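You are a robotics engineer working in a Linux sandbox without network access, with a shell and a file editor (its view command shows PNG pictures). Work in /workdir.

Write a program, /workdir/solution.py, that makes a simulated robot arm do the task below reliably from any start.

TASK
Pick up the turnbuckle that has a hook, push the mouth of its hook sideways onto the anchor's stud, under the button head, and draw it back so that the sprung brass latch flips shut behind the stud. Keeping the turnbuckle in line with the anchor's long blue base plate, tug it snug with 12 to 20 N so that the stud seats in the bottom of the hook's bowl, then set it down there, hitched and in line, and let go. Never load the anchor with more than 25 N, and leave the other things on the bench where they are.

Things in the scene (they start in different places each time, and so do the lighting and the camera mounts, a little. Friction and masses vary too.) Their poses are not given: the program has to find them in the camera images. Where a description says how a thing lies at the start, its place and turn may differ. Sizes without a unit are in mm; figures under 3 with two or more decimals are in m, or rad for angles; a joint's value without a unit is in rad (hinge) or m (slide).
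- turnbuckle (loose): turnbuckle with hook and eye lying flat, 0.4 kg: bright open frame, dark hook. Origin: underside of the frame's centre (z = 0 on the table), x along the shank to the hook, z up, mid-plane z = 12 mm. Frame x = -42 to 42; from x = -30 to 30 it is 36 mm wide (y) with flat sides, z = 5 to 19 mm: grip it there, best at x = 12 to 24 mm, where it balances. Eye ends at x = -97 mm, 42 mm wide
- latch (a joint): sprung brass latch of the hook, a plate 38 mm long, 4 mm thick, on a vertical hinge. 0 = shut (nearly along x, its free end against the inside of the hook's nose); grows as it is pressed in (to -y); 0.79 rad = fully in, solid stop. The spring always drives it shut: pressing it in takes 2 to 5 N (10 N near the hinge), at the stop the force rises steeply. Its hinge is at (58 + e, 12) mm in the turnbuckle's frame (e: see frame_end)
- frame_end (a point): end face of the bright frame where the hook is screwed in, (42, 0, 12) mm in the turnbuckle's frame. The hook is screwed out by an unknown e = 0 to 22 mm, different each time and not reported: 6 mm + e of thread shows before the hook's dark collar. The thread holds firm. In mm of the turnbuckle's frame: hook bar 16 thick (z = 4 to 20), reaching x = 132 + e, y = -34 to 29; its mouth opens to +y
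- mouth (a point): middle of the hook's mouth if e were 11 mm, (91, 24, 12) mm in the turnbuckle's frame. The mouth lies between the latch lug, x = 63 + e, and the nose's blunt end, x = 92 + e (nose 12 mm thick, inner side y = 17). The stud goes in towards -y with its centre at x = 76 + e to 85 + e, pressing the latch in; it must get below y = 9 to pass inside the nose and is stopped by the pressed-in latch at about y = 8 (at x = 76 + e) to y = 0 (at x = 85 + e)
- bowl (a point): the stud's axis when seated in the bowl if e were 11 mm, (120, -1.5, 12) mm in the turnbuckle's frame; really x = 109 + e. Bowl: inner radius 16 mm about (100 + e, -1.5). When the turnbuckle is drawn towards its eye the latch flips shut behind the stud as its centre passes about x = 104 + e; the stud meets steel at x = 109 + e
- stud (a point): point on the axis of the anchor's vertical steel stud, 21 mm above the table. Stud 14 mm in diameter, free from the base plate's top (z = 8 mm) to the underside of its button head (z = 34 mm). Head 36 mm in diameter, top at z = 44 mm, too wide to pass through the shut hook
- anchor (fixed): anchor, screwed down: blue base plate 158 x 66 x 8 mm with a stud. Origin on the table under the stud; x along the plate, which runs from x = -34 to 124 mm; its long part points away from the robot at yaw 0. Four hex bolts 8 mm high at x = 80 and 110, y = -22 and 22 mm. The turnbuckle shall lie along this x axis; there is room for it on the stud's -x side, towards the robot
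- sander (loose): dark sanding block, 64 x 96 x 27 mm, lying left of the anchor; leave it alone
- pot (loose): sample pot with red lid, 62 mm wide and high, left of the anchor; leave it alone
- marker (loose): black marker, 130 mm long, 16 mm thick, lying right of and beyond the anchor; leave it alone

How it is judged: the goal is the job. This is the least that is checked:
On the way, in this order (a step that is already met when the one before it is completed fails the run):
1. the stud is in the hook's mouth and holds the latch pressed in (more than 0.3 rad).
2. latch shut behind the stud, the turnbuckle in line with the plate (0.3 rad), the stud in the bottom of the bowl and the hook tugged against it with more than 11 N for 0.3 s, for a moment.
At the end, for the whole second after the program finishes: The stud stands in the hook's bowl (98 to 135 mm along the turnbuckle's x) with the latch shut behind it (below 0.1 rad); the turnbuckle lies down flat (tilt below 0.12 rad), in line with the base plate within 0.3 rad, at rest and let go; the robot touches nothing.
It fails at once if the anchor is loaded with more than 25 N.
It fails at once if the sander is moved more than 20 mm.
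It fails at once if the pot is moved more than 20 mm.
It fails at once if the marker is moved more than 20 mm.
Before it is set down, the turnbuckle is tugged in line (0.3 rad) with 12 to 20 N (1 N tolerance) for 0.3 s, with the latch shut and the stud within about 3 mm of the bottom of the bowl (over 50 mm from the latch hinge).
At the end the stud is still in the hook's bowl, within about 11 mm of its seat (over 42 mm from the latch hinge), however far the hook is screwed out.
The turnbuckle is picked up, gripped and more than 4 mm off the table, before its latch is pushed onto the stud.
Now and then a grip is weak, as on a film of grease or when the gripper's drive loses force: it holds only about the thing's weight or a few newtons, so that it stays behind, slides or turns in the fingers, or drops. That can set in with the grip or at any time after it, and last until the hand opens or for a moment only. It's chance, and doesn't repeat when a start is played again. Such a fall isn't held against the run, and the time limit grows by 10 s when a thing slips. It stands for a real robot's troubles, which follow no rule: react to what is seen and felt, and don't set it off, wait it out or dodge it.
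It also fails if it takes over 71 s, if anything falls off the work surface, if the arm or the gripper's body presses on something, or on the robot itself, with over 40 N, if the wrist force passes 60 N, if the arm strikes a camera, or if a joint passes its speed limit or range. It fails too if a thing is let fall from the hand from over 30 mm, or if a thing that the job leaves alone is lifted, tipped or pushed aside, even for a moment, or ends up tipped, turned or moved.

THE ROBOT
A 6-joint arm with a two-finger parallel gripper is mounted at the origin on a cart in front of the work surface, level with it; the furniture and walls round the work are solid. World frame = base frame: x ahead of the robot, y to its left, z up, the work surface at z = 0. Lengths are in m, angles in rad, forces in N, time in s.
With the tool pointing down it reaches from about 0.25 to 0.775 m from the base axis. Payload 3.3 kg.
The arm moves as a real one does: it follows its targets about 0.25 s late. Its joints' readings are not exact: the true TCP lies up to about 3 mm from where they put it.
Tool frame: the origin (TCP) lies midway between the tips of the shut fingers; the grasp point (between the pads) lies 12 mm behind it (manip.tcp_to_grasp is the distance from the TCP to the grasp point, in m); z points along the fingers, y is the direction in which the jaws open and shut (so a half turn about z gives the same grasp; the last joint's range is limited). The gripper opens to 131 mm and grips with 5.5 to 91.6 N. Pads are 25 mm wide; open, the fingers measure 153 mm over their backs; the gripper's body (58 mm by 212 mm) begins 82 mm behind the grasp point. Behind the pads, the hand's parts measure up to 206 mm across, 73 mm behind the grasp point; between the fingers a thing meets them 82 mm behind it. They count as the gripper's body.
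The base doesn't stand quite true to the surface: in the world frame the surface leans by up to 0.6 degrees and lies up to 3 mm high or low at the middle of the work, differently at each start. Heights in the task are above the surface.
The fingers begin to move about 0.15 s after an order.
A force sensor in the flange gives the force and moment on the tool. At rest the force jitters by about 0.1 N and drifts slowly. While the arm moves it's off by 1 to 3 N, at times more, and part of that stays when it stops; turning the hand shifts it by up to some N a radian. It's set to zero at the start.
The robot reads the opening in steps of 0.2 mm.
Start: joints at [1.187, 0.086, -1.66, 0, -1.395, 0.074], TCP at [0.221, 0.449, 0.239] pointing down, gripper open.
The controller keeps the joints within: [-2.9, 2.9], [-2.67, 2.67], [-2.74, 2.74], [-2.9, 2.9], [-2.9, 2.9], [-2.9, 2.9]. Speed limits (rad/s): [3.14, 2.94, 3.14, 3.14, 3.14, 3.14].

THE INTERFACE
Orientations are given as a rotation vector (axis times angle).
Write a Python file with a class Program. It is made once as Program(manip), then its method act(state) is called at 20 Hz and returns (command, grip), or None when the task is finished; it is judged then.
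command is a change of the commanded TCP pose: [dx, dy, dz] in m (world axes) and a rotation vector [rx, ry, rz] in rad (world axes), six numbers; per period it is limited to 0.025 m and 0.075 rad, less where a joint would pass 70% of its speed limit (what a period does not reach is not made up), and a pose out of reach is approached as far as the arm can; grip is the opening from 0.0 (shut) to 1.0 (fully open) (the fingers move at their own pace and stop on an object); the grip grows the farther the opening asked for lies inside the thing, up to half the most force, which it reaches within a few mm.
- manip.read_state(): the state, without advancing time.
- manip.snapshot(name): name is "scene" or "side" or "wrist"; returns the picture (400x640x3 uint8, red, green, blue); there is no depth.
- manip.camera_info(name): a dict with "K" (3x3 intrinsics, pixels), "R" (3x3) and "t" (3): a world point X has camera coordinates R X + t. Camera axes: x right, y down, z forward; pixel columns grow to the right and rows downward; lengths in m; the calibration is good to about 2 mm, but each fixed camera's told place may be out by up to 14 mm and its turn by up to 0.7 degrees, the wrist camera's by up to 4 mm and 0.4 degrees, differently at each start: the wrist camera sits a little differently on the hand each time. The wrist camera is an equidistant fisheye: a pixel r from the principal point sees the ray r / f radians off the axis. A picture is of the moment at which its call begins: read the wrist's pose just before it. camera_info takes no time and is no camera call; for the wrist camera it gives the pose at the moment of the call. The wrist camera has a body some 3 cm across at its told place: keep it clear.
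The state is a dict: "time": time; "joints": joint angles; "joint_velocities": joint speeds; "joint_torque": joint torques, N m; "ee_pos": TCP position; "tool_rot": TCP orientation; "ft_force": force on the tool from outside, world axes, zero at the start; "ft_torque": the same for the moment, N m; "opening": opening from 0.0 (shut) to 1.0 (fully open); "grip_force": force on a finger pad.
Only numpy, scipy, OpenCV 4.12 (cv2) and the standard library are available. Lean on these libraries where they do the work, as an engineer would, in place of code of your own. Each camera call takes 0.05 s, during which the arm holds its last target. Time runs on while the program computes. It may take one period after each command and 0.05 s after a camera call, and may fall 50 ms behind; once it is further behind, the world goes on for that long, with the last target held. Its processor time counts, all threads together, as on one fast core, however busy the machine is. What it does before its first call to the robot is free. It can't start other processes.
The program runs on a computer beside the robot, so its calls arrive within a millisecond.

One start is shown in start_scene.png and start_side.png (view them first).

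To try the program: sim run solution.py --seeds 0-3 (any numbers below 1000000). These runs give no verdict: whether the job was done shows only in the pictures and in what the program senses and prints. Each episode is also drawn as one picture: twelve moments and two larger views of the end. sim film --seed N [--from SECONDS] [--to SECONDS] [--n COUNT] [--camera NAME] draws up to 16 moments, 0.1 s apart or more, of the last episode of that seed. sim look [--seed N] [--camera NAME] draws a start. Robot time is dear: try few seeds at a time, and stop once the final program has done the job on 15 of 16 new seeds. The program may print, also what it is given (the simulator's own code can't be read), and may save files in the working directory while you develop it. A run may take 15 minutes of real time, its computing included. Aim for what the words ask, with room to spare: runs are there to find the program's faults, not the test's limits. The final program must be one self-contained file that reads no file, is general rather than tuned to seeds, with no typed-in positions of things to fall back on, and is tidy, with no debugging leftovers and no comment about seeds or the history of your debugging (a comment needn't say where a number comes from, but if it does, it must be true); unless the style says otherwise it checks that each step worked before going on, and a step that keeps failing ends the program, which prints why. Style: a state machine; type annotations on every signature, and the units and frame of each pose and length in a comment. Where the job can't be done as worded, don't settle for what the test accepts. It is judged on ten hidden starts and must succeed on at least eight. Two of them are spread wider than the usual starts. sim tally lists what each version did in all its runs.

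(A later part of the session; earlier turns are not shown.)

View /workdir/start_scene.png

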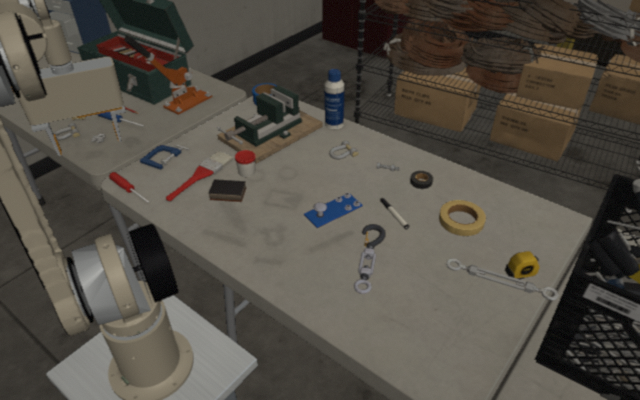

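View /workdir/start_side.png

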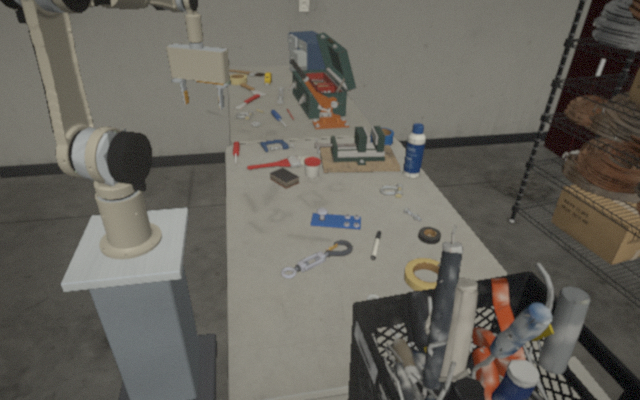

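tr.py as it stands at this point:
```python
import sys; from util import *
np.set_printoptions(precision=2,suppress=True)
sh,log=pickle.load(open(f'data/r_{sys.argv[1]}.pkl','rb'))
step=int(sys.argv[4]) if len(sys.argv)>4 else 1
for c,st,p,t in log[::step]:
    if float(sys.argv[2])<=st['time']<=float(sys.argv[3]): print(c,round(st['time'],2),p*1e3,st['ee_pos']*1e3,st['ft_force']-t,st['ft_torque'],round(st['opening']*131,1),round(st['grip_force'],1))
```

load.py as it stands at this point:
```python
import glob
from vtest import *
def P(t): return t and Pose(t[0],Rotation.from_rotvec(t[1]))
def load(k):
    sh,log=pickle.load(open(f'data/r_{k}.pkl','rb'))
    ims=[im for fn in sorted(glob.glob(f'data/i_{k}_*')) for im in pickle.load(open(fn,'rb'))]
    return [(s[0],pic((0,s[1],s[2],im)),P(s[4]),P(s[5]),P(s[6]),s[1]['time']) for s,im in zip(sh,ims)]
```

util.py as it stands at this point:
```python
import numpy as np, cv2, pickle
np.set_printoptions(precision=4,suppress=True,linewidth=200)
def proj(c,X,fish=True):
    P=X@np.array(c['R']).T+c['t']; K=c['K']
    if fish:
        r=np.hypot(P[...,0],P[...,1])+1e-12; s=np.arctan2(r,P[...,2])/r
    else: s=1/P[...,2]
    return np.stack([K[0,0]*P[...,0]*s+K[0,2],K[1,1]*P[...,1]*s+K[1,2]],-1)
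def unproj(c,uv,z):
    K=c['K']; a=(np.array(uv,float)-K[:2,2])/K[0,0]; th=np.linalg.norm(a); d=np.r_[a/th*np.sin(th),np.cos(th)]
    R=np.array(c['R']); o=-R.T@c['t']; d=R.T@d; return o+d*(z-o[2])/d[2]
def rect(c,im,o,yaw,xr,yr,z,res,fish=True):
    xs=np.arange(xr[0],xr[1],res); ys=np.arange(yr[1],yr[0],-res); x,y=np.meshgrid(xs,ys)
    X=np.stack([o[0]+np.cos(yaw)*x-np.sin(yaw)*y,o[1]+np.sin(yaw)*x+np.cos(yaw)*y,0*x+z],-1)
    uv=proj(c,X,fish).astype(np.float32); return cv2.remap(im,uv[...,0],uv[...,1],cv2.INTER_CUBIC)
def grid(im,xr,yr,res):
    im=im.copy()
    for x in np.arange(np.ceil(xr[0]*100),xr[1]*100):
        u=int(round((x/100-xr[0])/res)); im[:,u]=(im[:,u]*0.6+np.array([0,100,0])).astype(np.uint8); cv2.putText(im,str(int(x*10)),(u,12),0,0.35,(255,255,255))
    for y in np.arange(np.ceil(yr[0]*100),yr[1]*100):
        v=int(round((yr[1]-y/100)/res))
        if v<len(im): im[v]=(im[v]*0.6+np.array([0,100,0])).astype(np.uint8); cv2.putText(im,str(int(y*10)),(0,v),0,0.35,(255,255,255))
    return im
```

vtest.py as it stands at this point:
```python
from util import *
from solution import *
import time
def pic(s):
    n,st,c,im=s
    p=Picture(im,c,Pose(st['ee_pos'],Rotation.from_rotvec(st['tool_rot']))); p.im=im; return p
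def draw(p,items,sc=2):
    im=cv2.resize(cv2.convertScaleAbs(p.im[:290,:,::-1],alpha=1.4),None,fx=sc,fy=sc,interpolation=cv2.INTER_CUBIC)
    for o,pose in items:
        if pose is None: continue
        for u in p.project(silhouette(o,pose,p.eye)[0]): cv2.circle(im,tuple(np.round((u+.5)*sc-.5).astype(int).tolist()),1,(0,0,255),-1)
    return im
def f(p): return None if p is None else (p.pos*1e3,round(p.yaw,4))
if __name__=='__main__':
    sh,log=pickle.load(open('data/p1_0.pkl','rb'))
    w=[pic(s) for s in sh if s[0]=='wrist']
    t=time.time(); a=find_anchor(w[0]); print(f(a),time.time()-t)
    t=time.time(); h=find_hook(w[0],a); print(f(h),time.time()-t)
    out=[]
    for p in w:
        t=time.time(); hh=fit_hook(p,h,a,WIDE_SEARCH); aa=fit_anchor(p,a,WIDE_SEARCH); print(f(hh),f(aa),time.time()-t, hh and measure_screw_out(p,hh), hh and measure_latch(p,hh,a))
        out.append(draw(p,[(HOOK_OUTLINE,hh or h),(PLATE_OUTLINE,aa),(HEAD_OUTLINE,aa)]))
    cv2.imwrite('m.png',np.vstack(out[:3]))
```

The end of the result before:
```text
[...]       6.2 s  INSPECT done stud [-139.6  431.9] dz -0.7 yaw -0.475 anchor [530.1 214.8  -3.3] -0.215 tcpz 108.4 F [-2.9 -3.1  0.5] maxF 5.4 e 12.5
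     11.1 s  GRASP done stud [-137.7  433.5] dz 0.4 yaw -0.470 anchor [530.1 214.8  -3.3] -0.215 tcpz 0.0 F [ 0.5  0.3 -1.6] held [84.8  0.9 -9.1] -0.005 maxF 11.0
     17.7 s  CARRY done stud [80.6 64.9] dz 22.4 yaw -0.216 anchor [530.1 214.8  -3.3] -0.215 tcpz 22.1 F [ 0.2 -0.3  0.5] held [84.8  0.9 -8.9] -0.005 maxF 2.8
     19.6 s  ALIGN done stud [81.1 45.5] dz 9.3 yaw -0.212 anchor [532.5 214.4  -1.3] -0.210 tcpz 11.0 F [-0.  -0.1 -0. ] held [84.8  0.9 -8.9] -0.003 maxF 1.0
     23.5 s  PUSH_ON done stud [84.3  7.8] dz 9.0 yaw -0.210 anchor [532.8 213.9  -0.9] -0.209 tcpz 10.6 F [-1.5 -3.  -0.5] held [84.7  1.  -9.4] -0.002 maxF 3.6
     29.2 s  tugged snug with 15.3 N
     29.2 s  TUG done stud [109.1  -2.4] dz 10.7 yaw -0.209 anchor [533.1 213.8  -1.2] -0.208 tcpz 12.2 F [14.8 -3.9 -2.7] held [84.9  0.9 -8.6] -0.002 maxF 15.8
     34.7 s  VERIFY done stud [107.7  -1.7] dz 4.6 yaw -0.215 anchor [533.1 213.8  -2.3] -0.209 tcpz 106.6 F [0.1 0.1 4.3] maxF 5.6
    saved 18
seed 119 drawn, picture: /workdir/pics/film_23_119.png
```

```bash
cd /workdir; python3 tr.py 15 17.0 20.2; sim film --seed 109 --from 17.4 --to 20.4 --n 16 --camera wrist
```

```text
ALIGN 17.0 [435.52 148.09  26.65] [435.59 147.71  27.6 ] [ 0.21 -0.09  0.06] [-0.    0.02 -0.02] 35.7 45.8
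ALIGN 17.05 [435.59 148.64  26.06] [435.58 147.74  27.6 ] [-0.11 -0.13  0.17] [ 0.    0.02 -0.02] 35.7 45.8
ALIGN 17.1 [435.69 149.36  25.28] [435.57 147.78  27.57] [ 0.22 -0.21 -0.06] [-0.    0.03 -0.02] 35.7 45.8
ALIGN 17.15 [435.8  150.23  24.33] [435.53 147.87  27.49] [ 0.16 -0.17  0.17] [-0.    0.01 -0.03] 35.7 45.8
ALIGN 17.25 [435.93 151.23  23.25] [435.27 148.24  26.99] [-0.19 -0.15  0.1 ] [ 0.01  0.01 -0.02] 35.7 45.8
ALIGN 17.3 [436.08 152.32  22.06] [435.06 148.48  26.6 ] [-0.26 -0.06  0.07] [ 0.    0.01 -0.02] 35.7 45.8
ALIGN 17.35 [436.23 153.49  20.79] [434.8  148.76  26.13] [-0.49 -0.22  0.5 ] [ 0.01 -0.   -0.01] 35.7 45.8
ALIGN 17.4 [436.39 154.71  19.46] [434.49 149.15  25.55] [ 0.31 -0.37  0.39] [-0.    0.01 -0.01] 35.7 45.8
ALIGN 17.5 [436.55 155.96  18.11] [434.94 150.73  23.91] [-0.26  0.03  0.4 ] [ 0.02  0.   -0.01] 35.7 45.8
ALIGN 17.55 [436.72 157.21  16.75] [435.3  151.6   23.05] [-0.29  0.25  0.53] [ 0.01  0.   -0.02] 35.7 45.8
ALIGN 17.6 [436.88 158.43  15.43] [435.56 152.45  22.2 ] [-0.85 -0.42  1.76] [-0.08  0.11  0.03] 35.7 45.8
ALIGN 17.65 [437.03 159.6   14.16] [435.79 153.34  21.37] [-0.4  -0.6   5.61] [-0.16  0.43  0.07] 35.7 45.8
ALIGN 17.75 [437.18 160.69  12.97] [436.58 155.33  19.63] [-0.28 -0.45  6.83] [-0.14  0.6   0.09] 35.7 45.8
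ALIGN 17.8 [437.31 161.69  11.88] [436.87 156.33  18.64] [-0.96 -1.63  7.05] [-0.17  0.56  0.09] 35.7 45.8
ALIGN 17.85 [437.42 162.56  10.94] [437.04 157.25  17.62] [-0.02 -1.53  6.72] [-0.2   0.52  0.09] 35.7 45.8
RECOVER 17.9 [437.42 162.56  10.94] [437.21 158.18  16.57] [ 0.84 -1.41  7.18] [-0.23  0.45  0.09] 35.7 45.8
RECOVER 18.0 [437.42 162.56  10.94] [437.58 159.77  14.91] [-6.25 -7.25 35.08] [-1.29  1.8  -0.15] 35.7 45.8
RECOVER 18.05 [437.42 162.56  10.94] [438.22 160.53  14.99] [-5.91 -5.7  33.25] [-1.03  1.7  -0.14] 35.7 45.8
RECOVER 18.1 [437.42 162.56  10.94] [438.63 161.21  15.03] [-5.02 -6.06 34.54] [-1.09  1.52 -0.07] 35.7 45.8
RECOVER 18.15 [437.42 162.56  10.94] [438.95 161.7   15.  ] [-6.19 -6.15 38.67] [-1.07  1.78 -0.12] 35.7 45.8
RECOVER 18.2 [437.42 162.56  10.94] [439.21 162.06  15.  ] [-6.08 -5.89 40.28] [-1.06  1.85 -0.13] 35.7 45.8
RECOVER 18.25 [437.42 162.56  10.94] [439.41 162.33  15.  ] [-6.42 -6.33 41.21] [-1.07  1.89 -0.14] 35.7 45.8
RECOVER 18.3 [437.42 162.56  10.94] [439.55 162.52  15.  ] [-6.52 -6.15 42.05] [-1.08  1.91 -0.15] 35.7 45.8
RECOVER 18.35 [437.42 162.56  10.94] [439.63 162.61  15.  ] [-6.76 -6.64 42.79] [-1.15  1.97 -0.14] 35.7 45.8
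RECOVER 18.4 [437.42 162.56  10.94] [439.67 162.67  15.  ] [-6.55 -5.95 42.54] [-1.01  1.86 -0.16] 35.7 45.8
RECOVER 18.45 [437.42 162.56  10.94] [439.74 162.75  15.  ] [-7.11 -6.26 42.86] [-1.05  1.98 -0.18] 35.7 45.8
RECOVER 18.5 [437.42 162.56  10.94] [439.79 162.8   15.  ] [-7.05 -6.29 43.03] [-1.08  1.99 -0.18] 35.7 45.8
RECOVER 18.55 [437.42 162.56  10.94] [439.79 162.82  15.  ] [-7.03 -6.3  43.31] [-1.12  1.99 -0.18] 35.7 45.8
RECOVER 18.6 [437.42 162.56  10.94] [439.81 162.82  15.  ] [-7.13 -5.96 43.33] [-1.04  1.96 -0.19] 35.7 45.8
RECOVER 18.65 [437.42 162.56  10.94] [439.82 162.85  15.01] [-6.74 -6.2  42.94] [-1.05  1.92 -0.18] 35.7 45.8
RECOVER 18.7 [437.42 162.56  10.94] [439.83 162.85  15.  ] [-6.96 -6.31 43.2 ] [-1.07  1.94 -0.18] 35.7 45.8
RECOVER 18.75 [437.42 162.56  10.94] [439.83 162.85  15.  ] [-7.17 -6.39 43.19] [-1.08  1.95 -0.18] 35.7 45.8
RECOVER 18.8 [437.42 162.56  10.94] [439.83 162.85  15.  ] [-7.09 -6.35 43.22] [-1.07  1.95 -0.18] 35.7 45.8
RECOVER 18.85 [437.42 162.56  10.94] [439.83 162.85  15.  ] [-7.04 -6.4  43.23] [-1.08  1.96 -0.19] 35.7 45.8
RECOVER 18.9 [437.42 162.56  10.94] [439.83 162.85  15.  ] [-7.1  -5.98 43.14] [-1.08  1.96 -0.18] 35.7 45.8
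RECOVER 18.95 [437.42 162.56  15.  ] [439.83 162.86  15.  ] [-7.19 -6.28 43.2 ] [-1.08  1.95 -0.18] 35.7 45.8
RECOVER 19.0 [437.42 162.56  15.  ] [439.83 162.85  15.  ] [-7.29 -6.09 43.25] [-1.08  1.95 -0.18] 35.7 45.8
RECOVER 19.05 [437.42 162.56  15.  ] [439.83 162.85  15.  ] [-7.16 -6.36 43.32] [-1.08  1.95 -0.18] 35.7 45.8
RECOVER 19.1 [437.42 162.56  15.  ] [439.89 162.9   15.03] [-7.08 -5.26 39.96] [-0.88  2.01 -0.2 ] 35.7 45.8
RECOVER 19.15 [437.42 162.56  15.  ] [439.95 162.95  15.06] [-7.05 -4.27 37.31] [-0.65  1.98 -0.2 ] 35.7 45.8
RECOVER 19.2 [437.42 162.56  15.  ] [440.14 163.17  14.96] [2.49 0.98 6.63] [ 0.11 -0.23 -0.02] 40.8 0.0
RECOVER 19.25 [437.42 162.56  15.  ] [440.06 163.29  14.91] [0.99 0.52 5.23] [ 0.05 -0.09 -0.02] 50.2 0.0
RECOVER 19.3 [437.42 162.56  15.  ] [440.   163.35  14.89] [0.32 0.09 4.19] [ 0.02 -0.01 -0.03] 56.6 0.0
RECOVER 19.35 [437.42 162.56  15.  ] [439.98 163.37  14.88] [-0.32 -0.2   4.32] [ 0.01  0.01 -0.02] 58.7 0.0
RECOVER 19.4 [437.42 162.56  15.  ] [439.98 163.38  14.88] [-0.35  0.12  4.28] [ 0.01  0.01 -0.02] 59.5 0.0
RECOVER 19.45 [437.42 162.56  15.  ] [439.98 163.38  14.88] [-0.11 -0.13  4.02] [ 0.01  0.   -0.03] 59.8 0.0
RECOVER 19.5 [437.42 162.56  15.  ] [439.96 163.41  14.88] [-0.01 -0.07  4.06] [ 0.01  0.   -0.02] 60.0 0.0
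RECOVER 19.55 [437.42 162.56  15.  ] [439.88 163.53  14.86] [0.49 0.66 3.94] [ 0.03 -0.04 -0.02] 60.0 0.0
RECOVER 19.6 [437.42 162.56  16.68] [439.38 163.43  14.73] [0.17 0.63 3.85] [ 0.02 -0.01 -0.01] 60.0 0.0
RECOVER 19.65 [437.42 162.56  21.24] [438.77 163.22  14.64] [-0.02 -0.05  4.06] [ 0.01  0.01 -0.01] 60.0 0.0
RECOVER 19.7 [437.42 162.56  27.96] [438.33 163.06  14.73] [0.03 0.11 3.9 ] [ 0.01 -0.   -0.01] 60.0 0.0
RECOVER 19.75 [437.42 162.56  36.12] [437.96 162.93  15.2 ] [-0.52  0.68  3.45] [ 0.01 -0.   -0.02] 60.0 0.0
RECOVER 19.8 [437.42 162.56  45.  ] [437.41 162.72  16.35] [-0.3   0.51  2.92] [ 0.02 -0.01 -0.01] 60.0 0.0
RECOVER 19.85 [437.42 162.56  53.88] [436.44 162.29  18.42] [0.24 0.53 2.87] [ 0.01 -0.02 -0.02] 60.0 0.0
RECOVER 19.9 [437.42 162.56  62.04] [435.06 161.68  21.62] [-0.26  0.42  2.58] [-0.01  0.01 -0.01] 60.0 0.0
RECOVER 19.95 [437.42 162.56  68.76] [434.07 161.25  26.39] [0.01 0.29 2.13] [-0.02  0.04 -0.02] 60.0 0.0
RECOVER 20.0 [437.42 162.56  73.32] [434.25 161.35  32.93] [-0.87  0.44  2.77] [-0.02  0.03 -0.02] 60.0 0.0
RECOVER 20.05 [437.42 162.56  75.  ] [435.28 161.83  40.62] [0.12 0.69 3.04] [ 0.01 -0.   -0.02] 60.0 0.0
INSPECT 20.1 [435.96 162.62  76.6 ] [436.36 162.33  48.47] [0.73 1.86 3.91] [ 0.01 -0.01 -0.01] 60.0 0.0
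INSPECT 20.15 [432.1  162.78  80.81] [437.11 162.67  55.67] [0.56 0.04 4.21] [ 0.01 -0.01 -0.01] 60.0 0.0
INSPECT 20.2 [426.65 163.    86.76] [437.59 162.9   61.76] [ 0.23 -0.34  4.74] [ 0.02 -0.02 -0.01] 60.0 0.0
picture: /workdir/pics/part_1_109.png
```

View /workdir/pics/part_1_109.png

```bash
cd /workdir; python3 - <<'E'
from load import *
S=load(15); out=[]
for T in (11.3,16.95,17.7,17.9,21.1,25.9,30.8,35.0):
    st,p,h,a,held,t=min(S,key=lambda s:abs(s[-1]-T)); im=cv2.resize(cv2.convertScaleAbs(p.im[:,130:400,::-1],alpha=1.4),None,fx=1.8,fy=1.8,interpolation=cv2.INTER_CUBIC); cv2.putText(im,f'{st} {t:.1f}',(5,15),0,.6,(0,255,255)); out.append(im)
cv2.imwrite('m2.png',np.vstack([np.hstack(out[:4]),np.hstack(out[4:])]))
ba=np.load('data/ba_15.npy'); cv2.imwrite('m.png',cv2.resize(np.hstack([ba[0][120:340,170:480],ba[2][120:340,170:480]])[...,::-1],None,fx=2.5,fy=2.5))
E
```

View /workdir/m2.png

View /workdir/m.png

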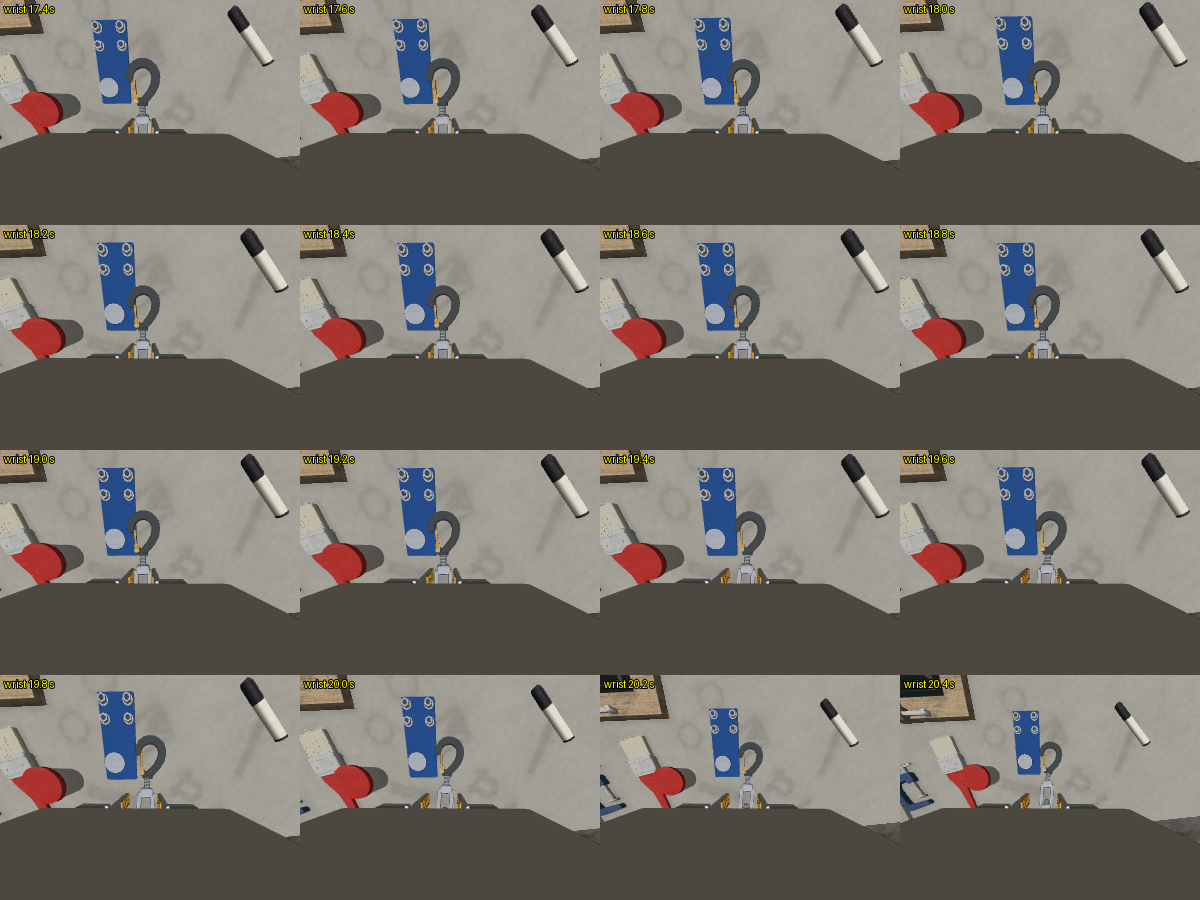

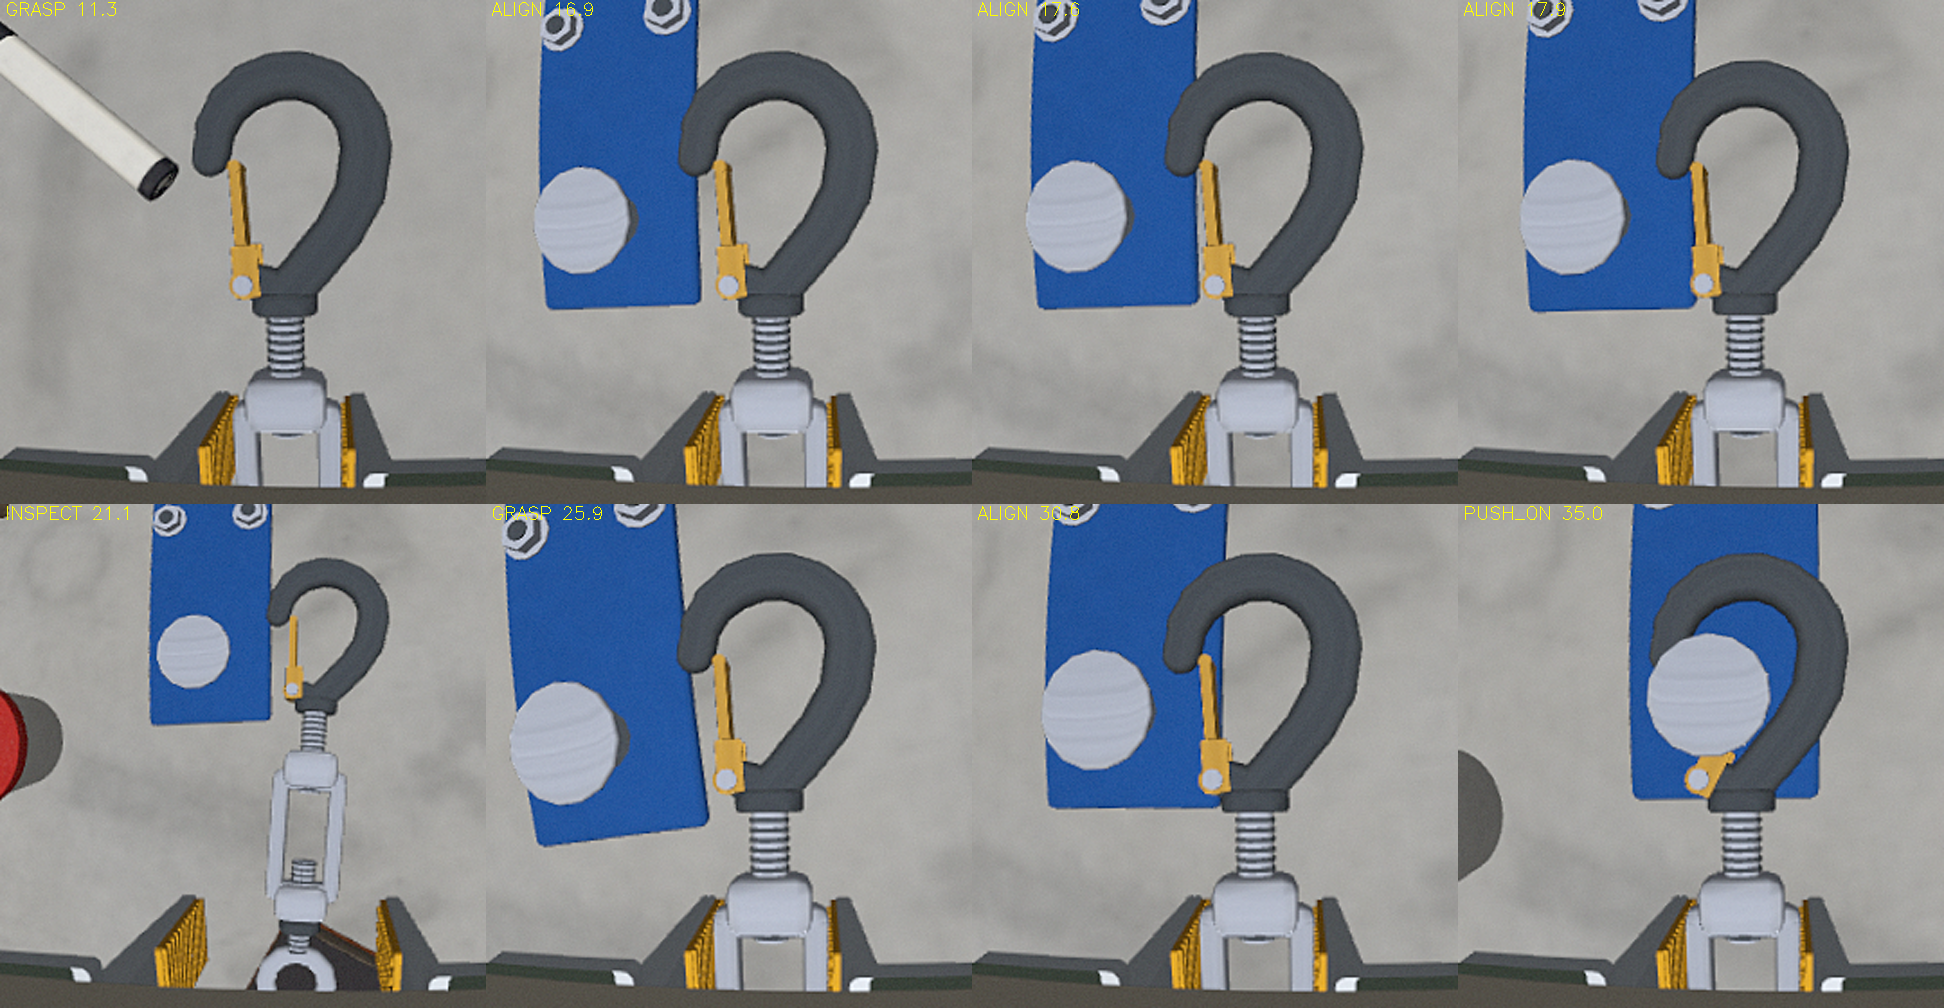

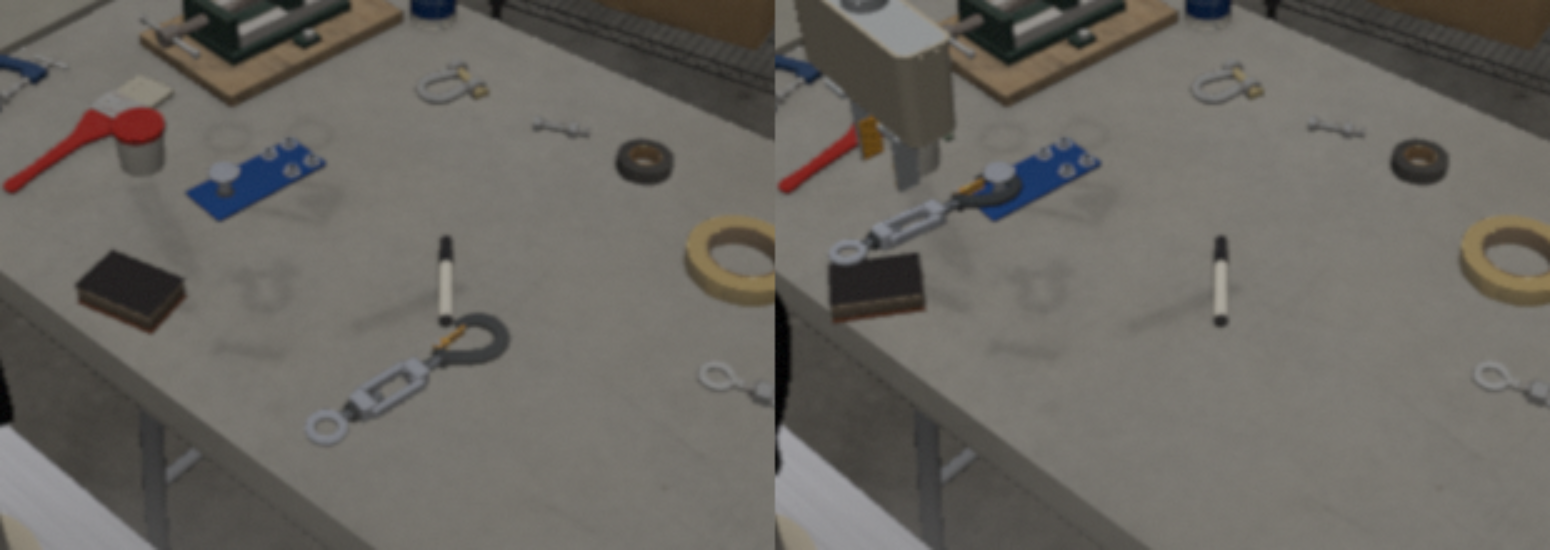

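```bash
cd /workdir; time (for s in $(seq 148 399); do sim look --seed $s | awk -v s=$s '{print s,$2}'; done >> looks.txt); cat > dist.py <<'E'
from util import *
sh,_=pickle.load(open('data/p1_0.pkl','rb')); c=sh[0][2]
res=0.002; xr=(0.15,0.9); yr=(-0.5,0.45)
def top(im,z): return rect(c,im,(0,0),0,xr,yr,z,res,False).astype(np.float32)
W=lambda p:np.c_[xr[0]+p[:,0]*res,yr[1]-p[:,1]*res]
def cs(m): return [k[:,0] for k in cv2.findContours(m.astype(np.uint8),0,1)[0] if cv2.contourArea(k)>30]
rows=[];tiles={}
for l in open('looks.txt'):
    s,fn=l.split(); im=cv2.imread(fn)[...,::-1].copy(); wb=np.median(im[230:300,250:330].reshape(-1,3),0)
    T=top(im,0.006)/wb; v=T.max(2); b=(T[...,2]-T[...,0])/(v+.1)
    k=[k for k in cs(b>.3) if 0.45<W(k).mean(0)[0]<.8 and -.15<W(k).mean(0)[1]<.3]
    if not k: print(s,'no'); continue
    k=max(k,key=cv2.contourArea); box=W(cv2.boxPoints(cv2.minAreaRect(k))); e=sorted(np.diff(box[:3],axis=0),key=np.linalg.norm)[1]; e=e/np.linalg.norm(e)*np.sign(e[0]); o=box.mean(0)-.045*e; n=np.array([-e[1],e[0]])
    T=top(im,0.016)/wb; v=T.max(2)
    k=[k for k in cs(cv2.morphologyEx((v<.62).astype(np.uint8),cv2.MORPH_OPEN,np.ones((13,13)))) if 0.27<W(k).mean(0)[0]<.6 and .05<W(k).mean(0)[1]<.4 and 900<cv2.contourArea(k)<3500]
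    if not k: print(s,'nosander'); continue
    S=W(k[0]); P=np.c_[(S-o)@e,(S-o)@n]*1e3
    d=lambda P,y0,y1:np.hypot(np.maximum(0,np.maximum(-207-P[:,0],P[:,0])),np.maximum(0,np.maximum(y0-P[:,1],P[:,1]-y1))).min()-21
    T=top(im,0.062)/wb; k=[k for k in cs((T[...,0]-T[...,1])>.55) if 400<cv2.contourArea(k)<1100 and 0.4<W(k).mean(0)[0]<.7 and .1<W(k).mean(0)[1]<.4]
    Q=W(k[0]) if k else S*0+9; Q2=np.c_[(Q-o)@e,(Q-o)@n]*1e3
    rows.append([int(s),*o*1e3,np.arctan2(e[1],e[0]),*S.mean(0)*1e3,*P.mean(0),d(P,0,0),d(P,-64,0),*Q.mean(0)*1e3,d(Q2,0,0)])
    tiles[int(s)]=rect(c,im,o,np.arctan2(e[1],e[0]),(-.3,.18),(-.18,.18),.012,.0012,False)
R=np.array(rows); np.set_printoptions(precision=2)
print(len(R)); print(np.nanpercentile(R[R[:,10]<5000],[0,5,50,95,100],axis=0))
R=R[np.argsort(R[:,9])]; print(R[:20]); print(R[np.argsort(R[:,12])][:6])
out=[]
for s in list(R[:12,0])+list(R[np.argsort(R[:,12])][:4,0]):
    t=cv2.convertScaleAbs(tiles[int(s)][...,::-1],alpha=1.3); cv2.rectangle(t,(int(72/1.2),int(159/1.2)),(250,int(201/1.2)),(0,255,0)); cv2.putText(t,str(int(s)),(5,15),0,.6,(0,255,255)); out.append(t)
cv2.imwrite('m.png',np.vstack([np.hstack(out[i*4:i*4+4]) for i in range(4)]))
E
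python3 dist.py
```

View /workdir/m.png

```text
300
[[ 100.    437.41  -95.48   -0.38  318.06  150.71 -318.4   -94.12  -21.    -21.    423.08  169.57  -20.37]
 [ 115.85  502.48  -48.22   -0.32  398.84  227.73 -247.41   64.57   -9.41  -11.46  545.07  232.18   47.63]
 [ 250.5   593.7    68.09    0.    459.36  276.07 -125.87  195.17  121.93  121.93  591.51  282.74  159.17]
 [ 384.15  668.92  205.56    0.23  516.3   324.4   -31.72  322.69  248.3   248.3   634.8   334.4   278.06]
 [ 399.    711.61  238.03    0.31  549.34  340.46   60.18  375.26  302.88  302.88  666.86  373.59  326.92]]
[[  103.     579.76   181.56    -0.24   432.69   275.35  -165.42    55.32   -21.     -21.     597.61   266.39    33.33]
 [  109.     493.57   169.29    -0.2    317.79   132.34  -165.11   -70.7    -10.8    -21.    9000.    9000.   12240.36]
 [  148.     698.31   235.23    -0.32   527.69   291.23  -179.57    -0.83   -21.     -21.     616.07   297.05   -20.37]
 [  174.     492.17   238.03    -0.04   327.11   150.71  -161.28   -94.12    29.83   -21.     666.86   179.8    134.44]
 [  192.     604.65   221.09    -0.27   428.94   283.47  -185.94    13.94   -20.82   -21.     610.9    321.9     46.53]
 [  200.     543.93   225.67    -0.22   409.76   292.67  -145.41    36.67   -20.29   -21.     559.84   319.44    42.04]
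 [  264.     642.99   233.67    -0.17   458.48   308.32  -194.27    43.31   -20.18   -21.     599.84   321.52    26.51]
 [  310.     630.94   224.71    -0.35   530.11   292.34  -117.99    28.6    -20.8    -21.     617.56   332.44    41.03]
 [  285.     598.05   167.99    -0.28   469.26   256.04  -148.03    49.28   -20.73   -21.     604.02   311.56    85.04]
 [  301.     622.53   165.99    -0.38   448.5    244.24  -190.64     8.03   -20.07   -21.     559.33   274.51    28.95]
 [  388.     596.44   205.31    -0.25   424.8    273.3   -183.14    23.33   -20.35   -21.     569.54   319.46    51.57]
 [  125.     600.65   231.03    -0.23   485.3    298.88  -127.7     40.01   -21.     -21.     630.69   342.77    62.74]
 [  347.     561.01   168.37    -0.25   459.2    253.68  -119.97    57.03   -19.24   -19.24   566.25   273.77    52.89]
 [  305.     572.     226.       0.     444.85   286.97  -127.15    60.97   -19.     -19.     571.69   312.41    35.  ]
 [  173.     586.62   226.12    -0.35   496.4    320.77  -117.05    58.28   -13.83   -13.83   604.35   319.65    40.21]
 [  150.     548.     208.       0.     438.31   276.65  -109.69    68.65   -13.     -13.     614.27   296.67    59.72]
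 [  262.     590.99   174.09    -0.13   462.97   255.18  -137.38    63.96   -11.19   -11.19   575.74   333.07   102.89]
 [  308.     632.86   162.58     0.03   394.94   221.02  -236.31    64.68    -9.1     -9.1    588.57   272.34    57.58]
 [  108.     595.53   200.06    -0.12   474.84   293.    -131.29    77.25    -4.88    -4.88   626.29   310.43    60.24]
 [  371.     546.53   165.12    -0.1    425.41   257.75  -130.01    79.67    -3.78    -3.78   555.14   292.09    75.11]]
[[ 148.    698.31  235.23   -0.32  527.69  291.23 -179.57   -0.83  -21.    -21.    616.07  297.05  -20.37]
 [ 264.    642.99  233.67   -0.17  458.48  308.32 -194.27   43.31  -20.18  -21.    599.84  321.52   26.51]
 [ 301.    622.53  165.99   -0.38  448.5   244.24 -190.64    8.03  -20.07  -21.    559.33  274.51   28.95]
 [ 384.    617.51  182.3     0.04  496.63  308.75 -115.73  131.18   69.97   69.97  606.69  267.45   32.96]
 [ 103.    579.76  181.56   -0.24  432.69  275.35 -165.42   55.32  -21.    -21.    597.61  266.39   33.33]
 [ 305.    572.    226.      0.    444.85  286.97 -127.15   60.97  -19.    -19.    571.69  312.41   35.  ]]

real	8m12.733s
user	0m6.626s
sys	0m1.841s
```

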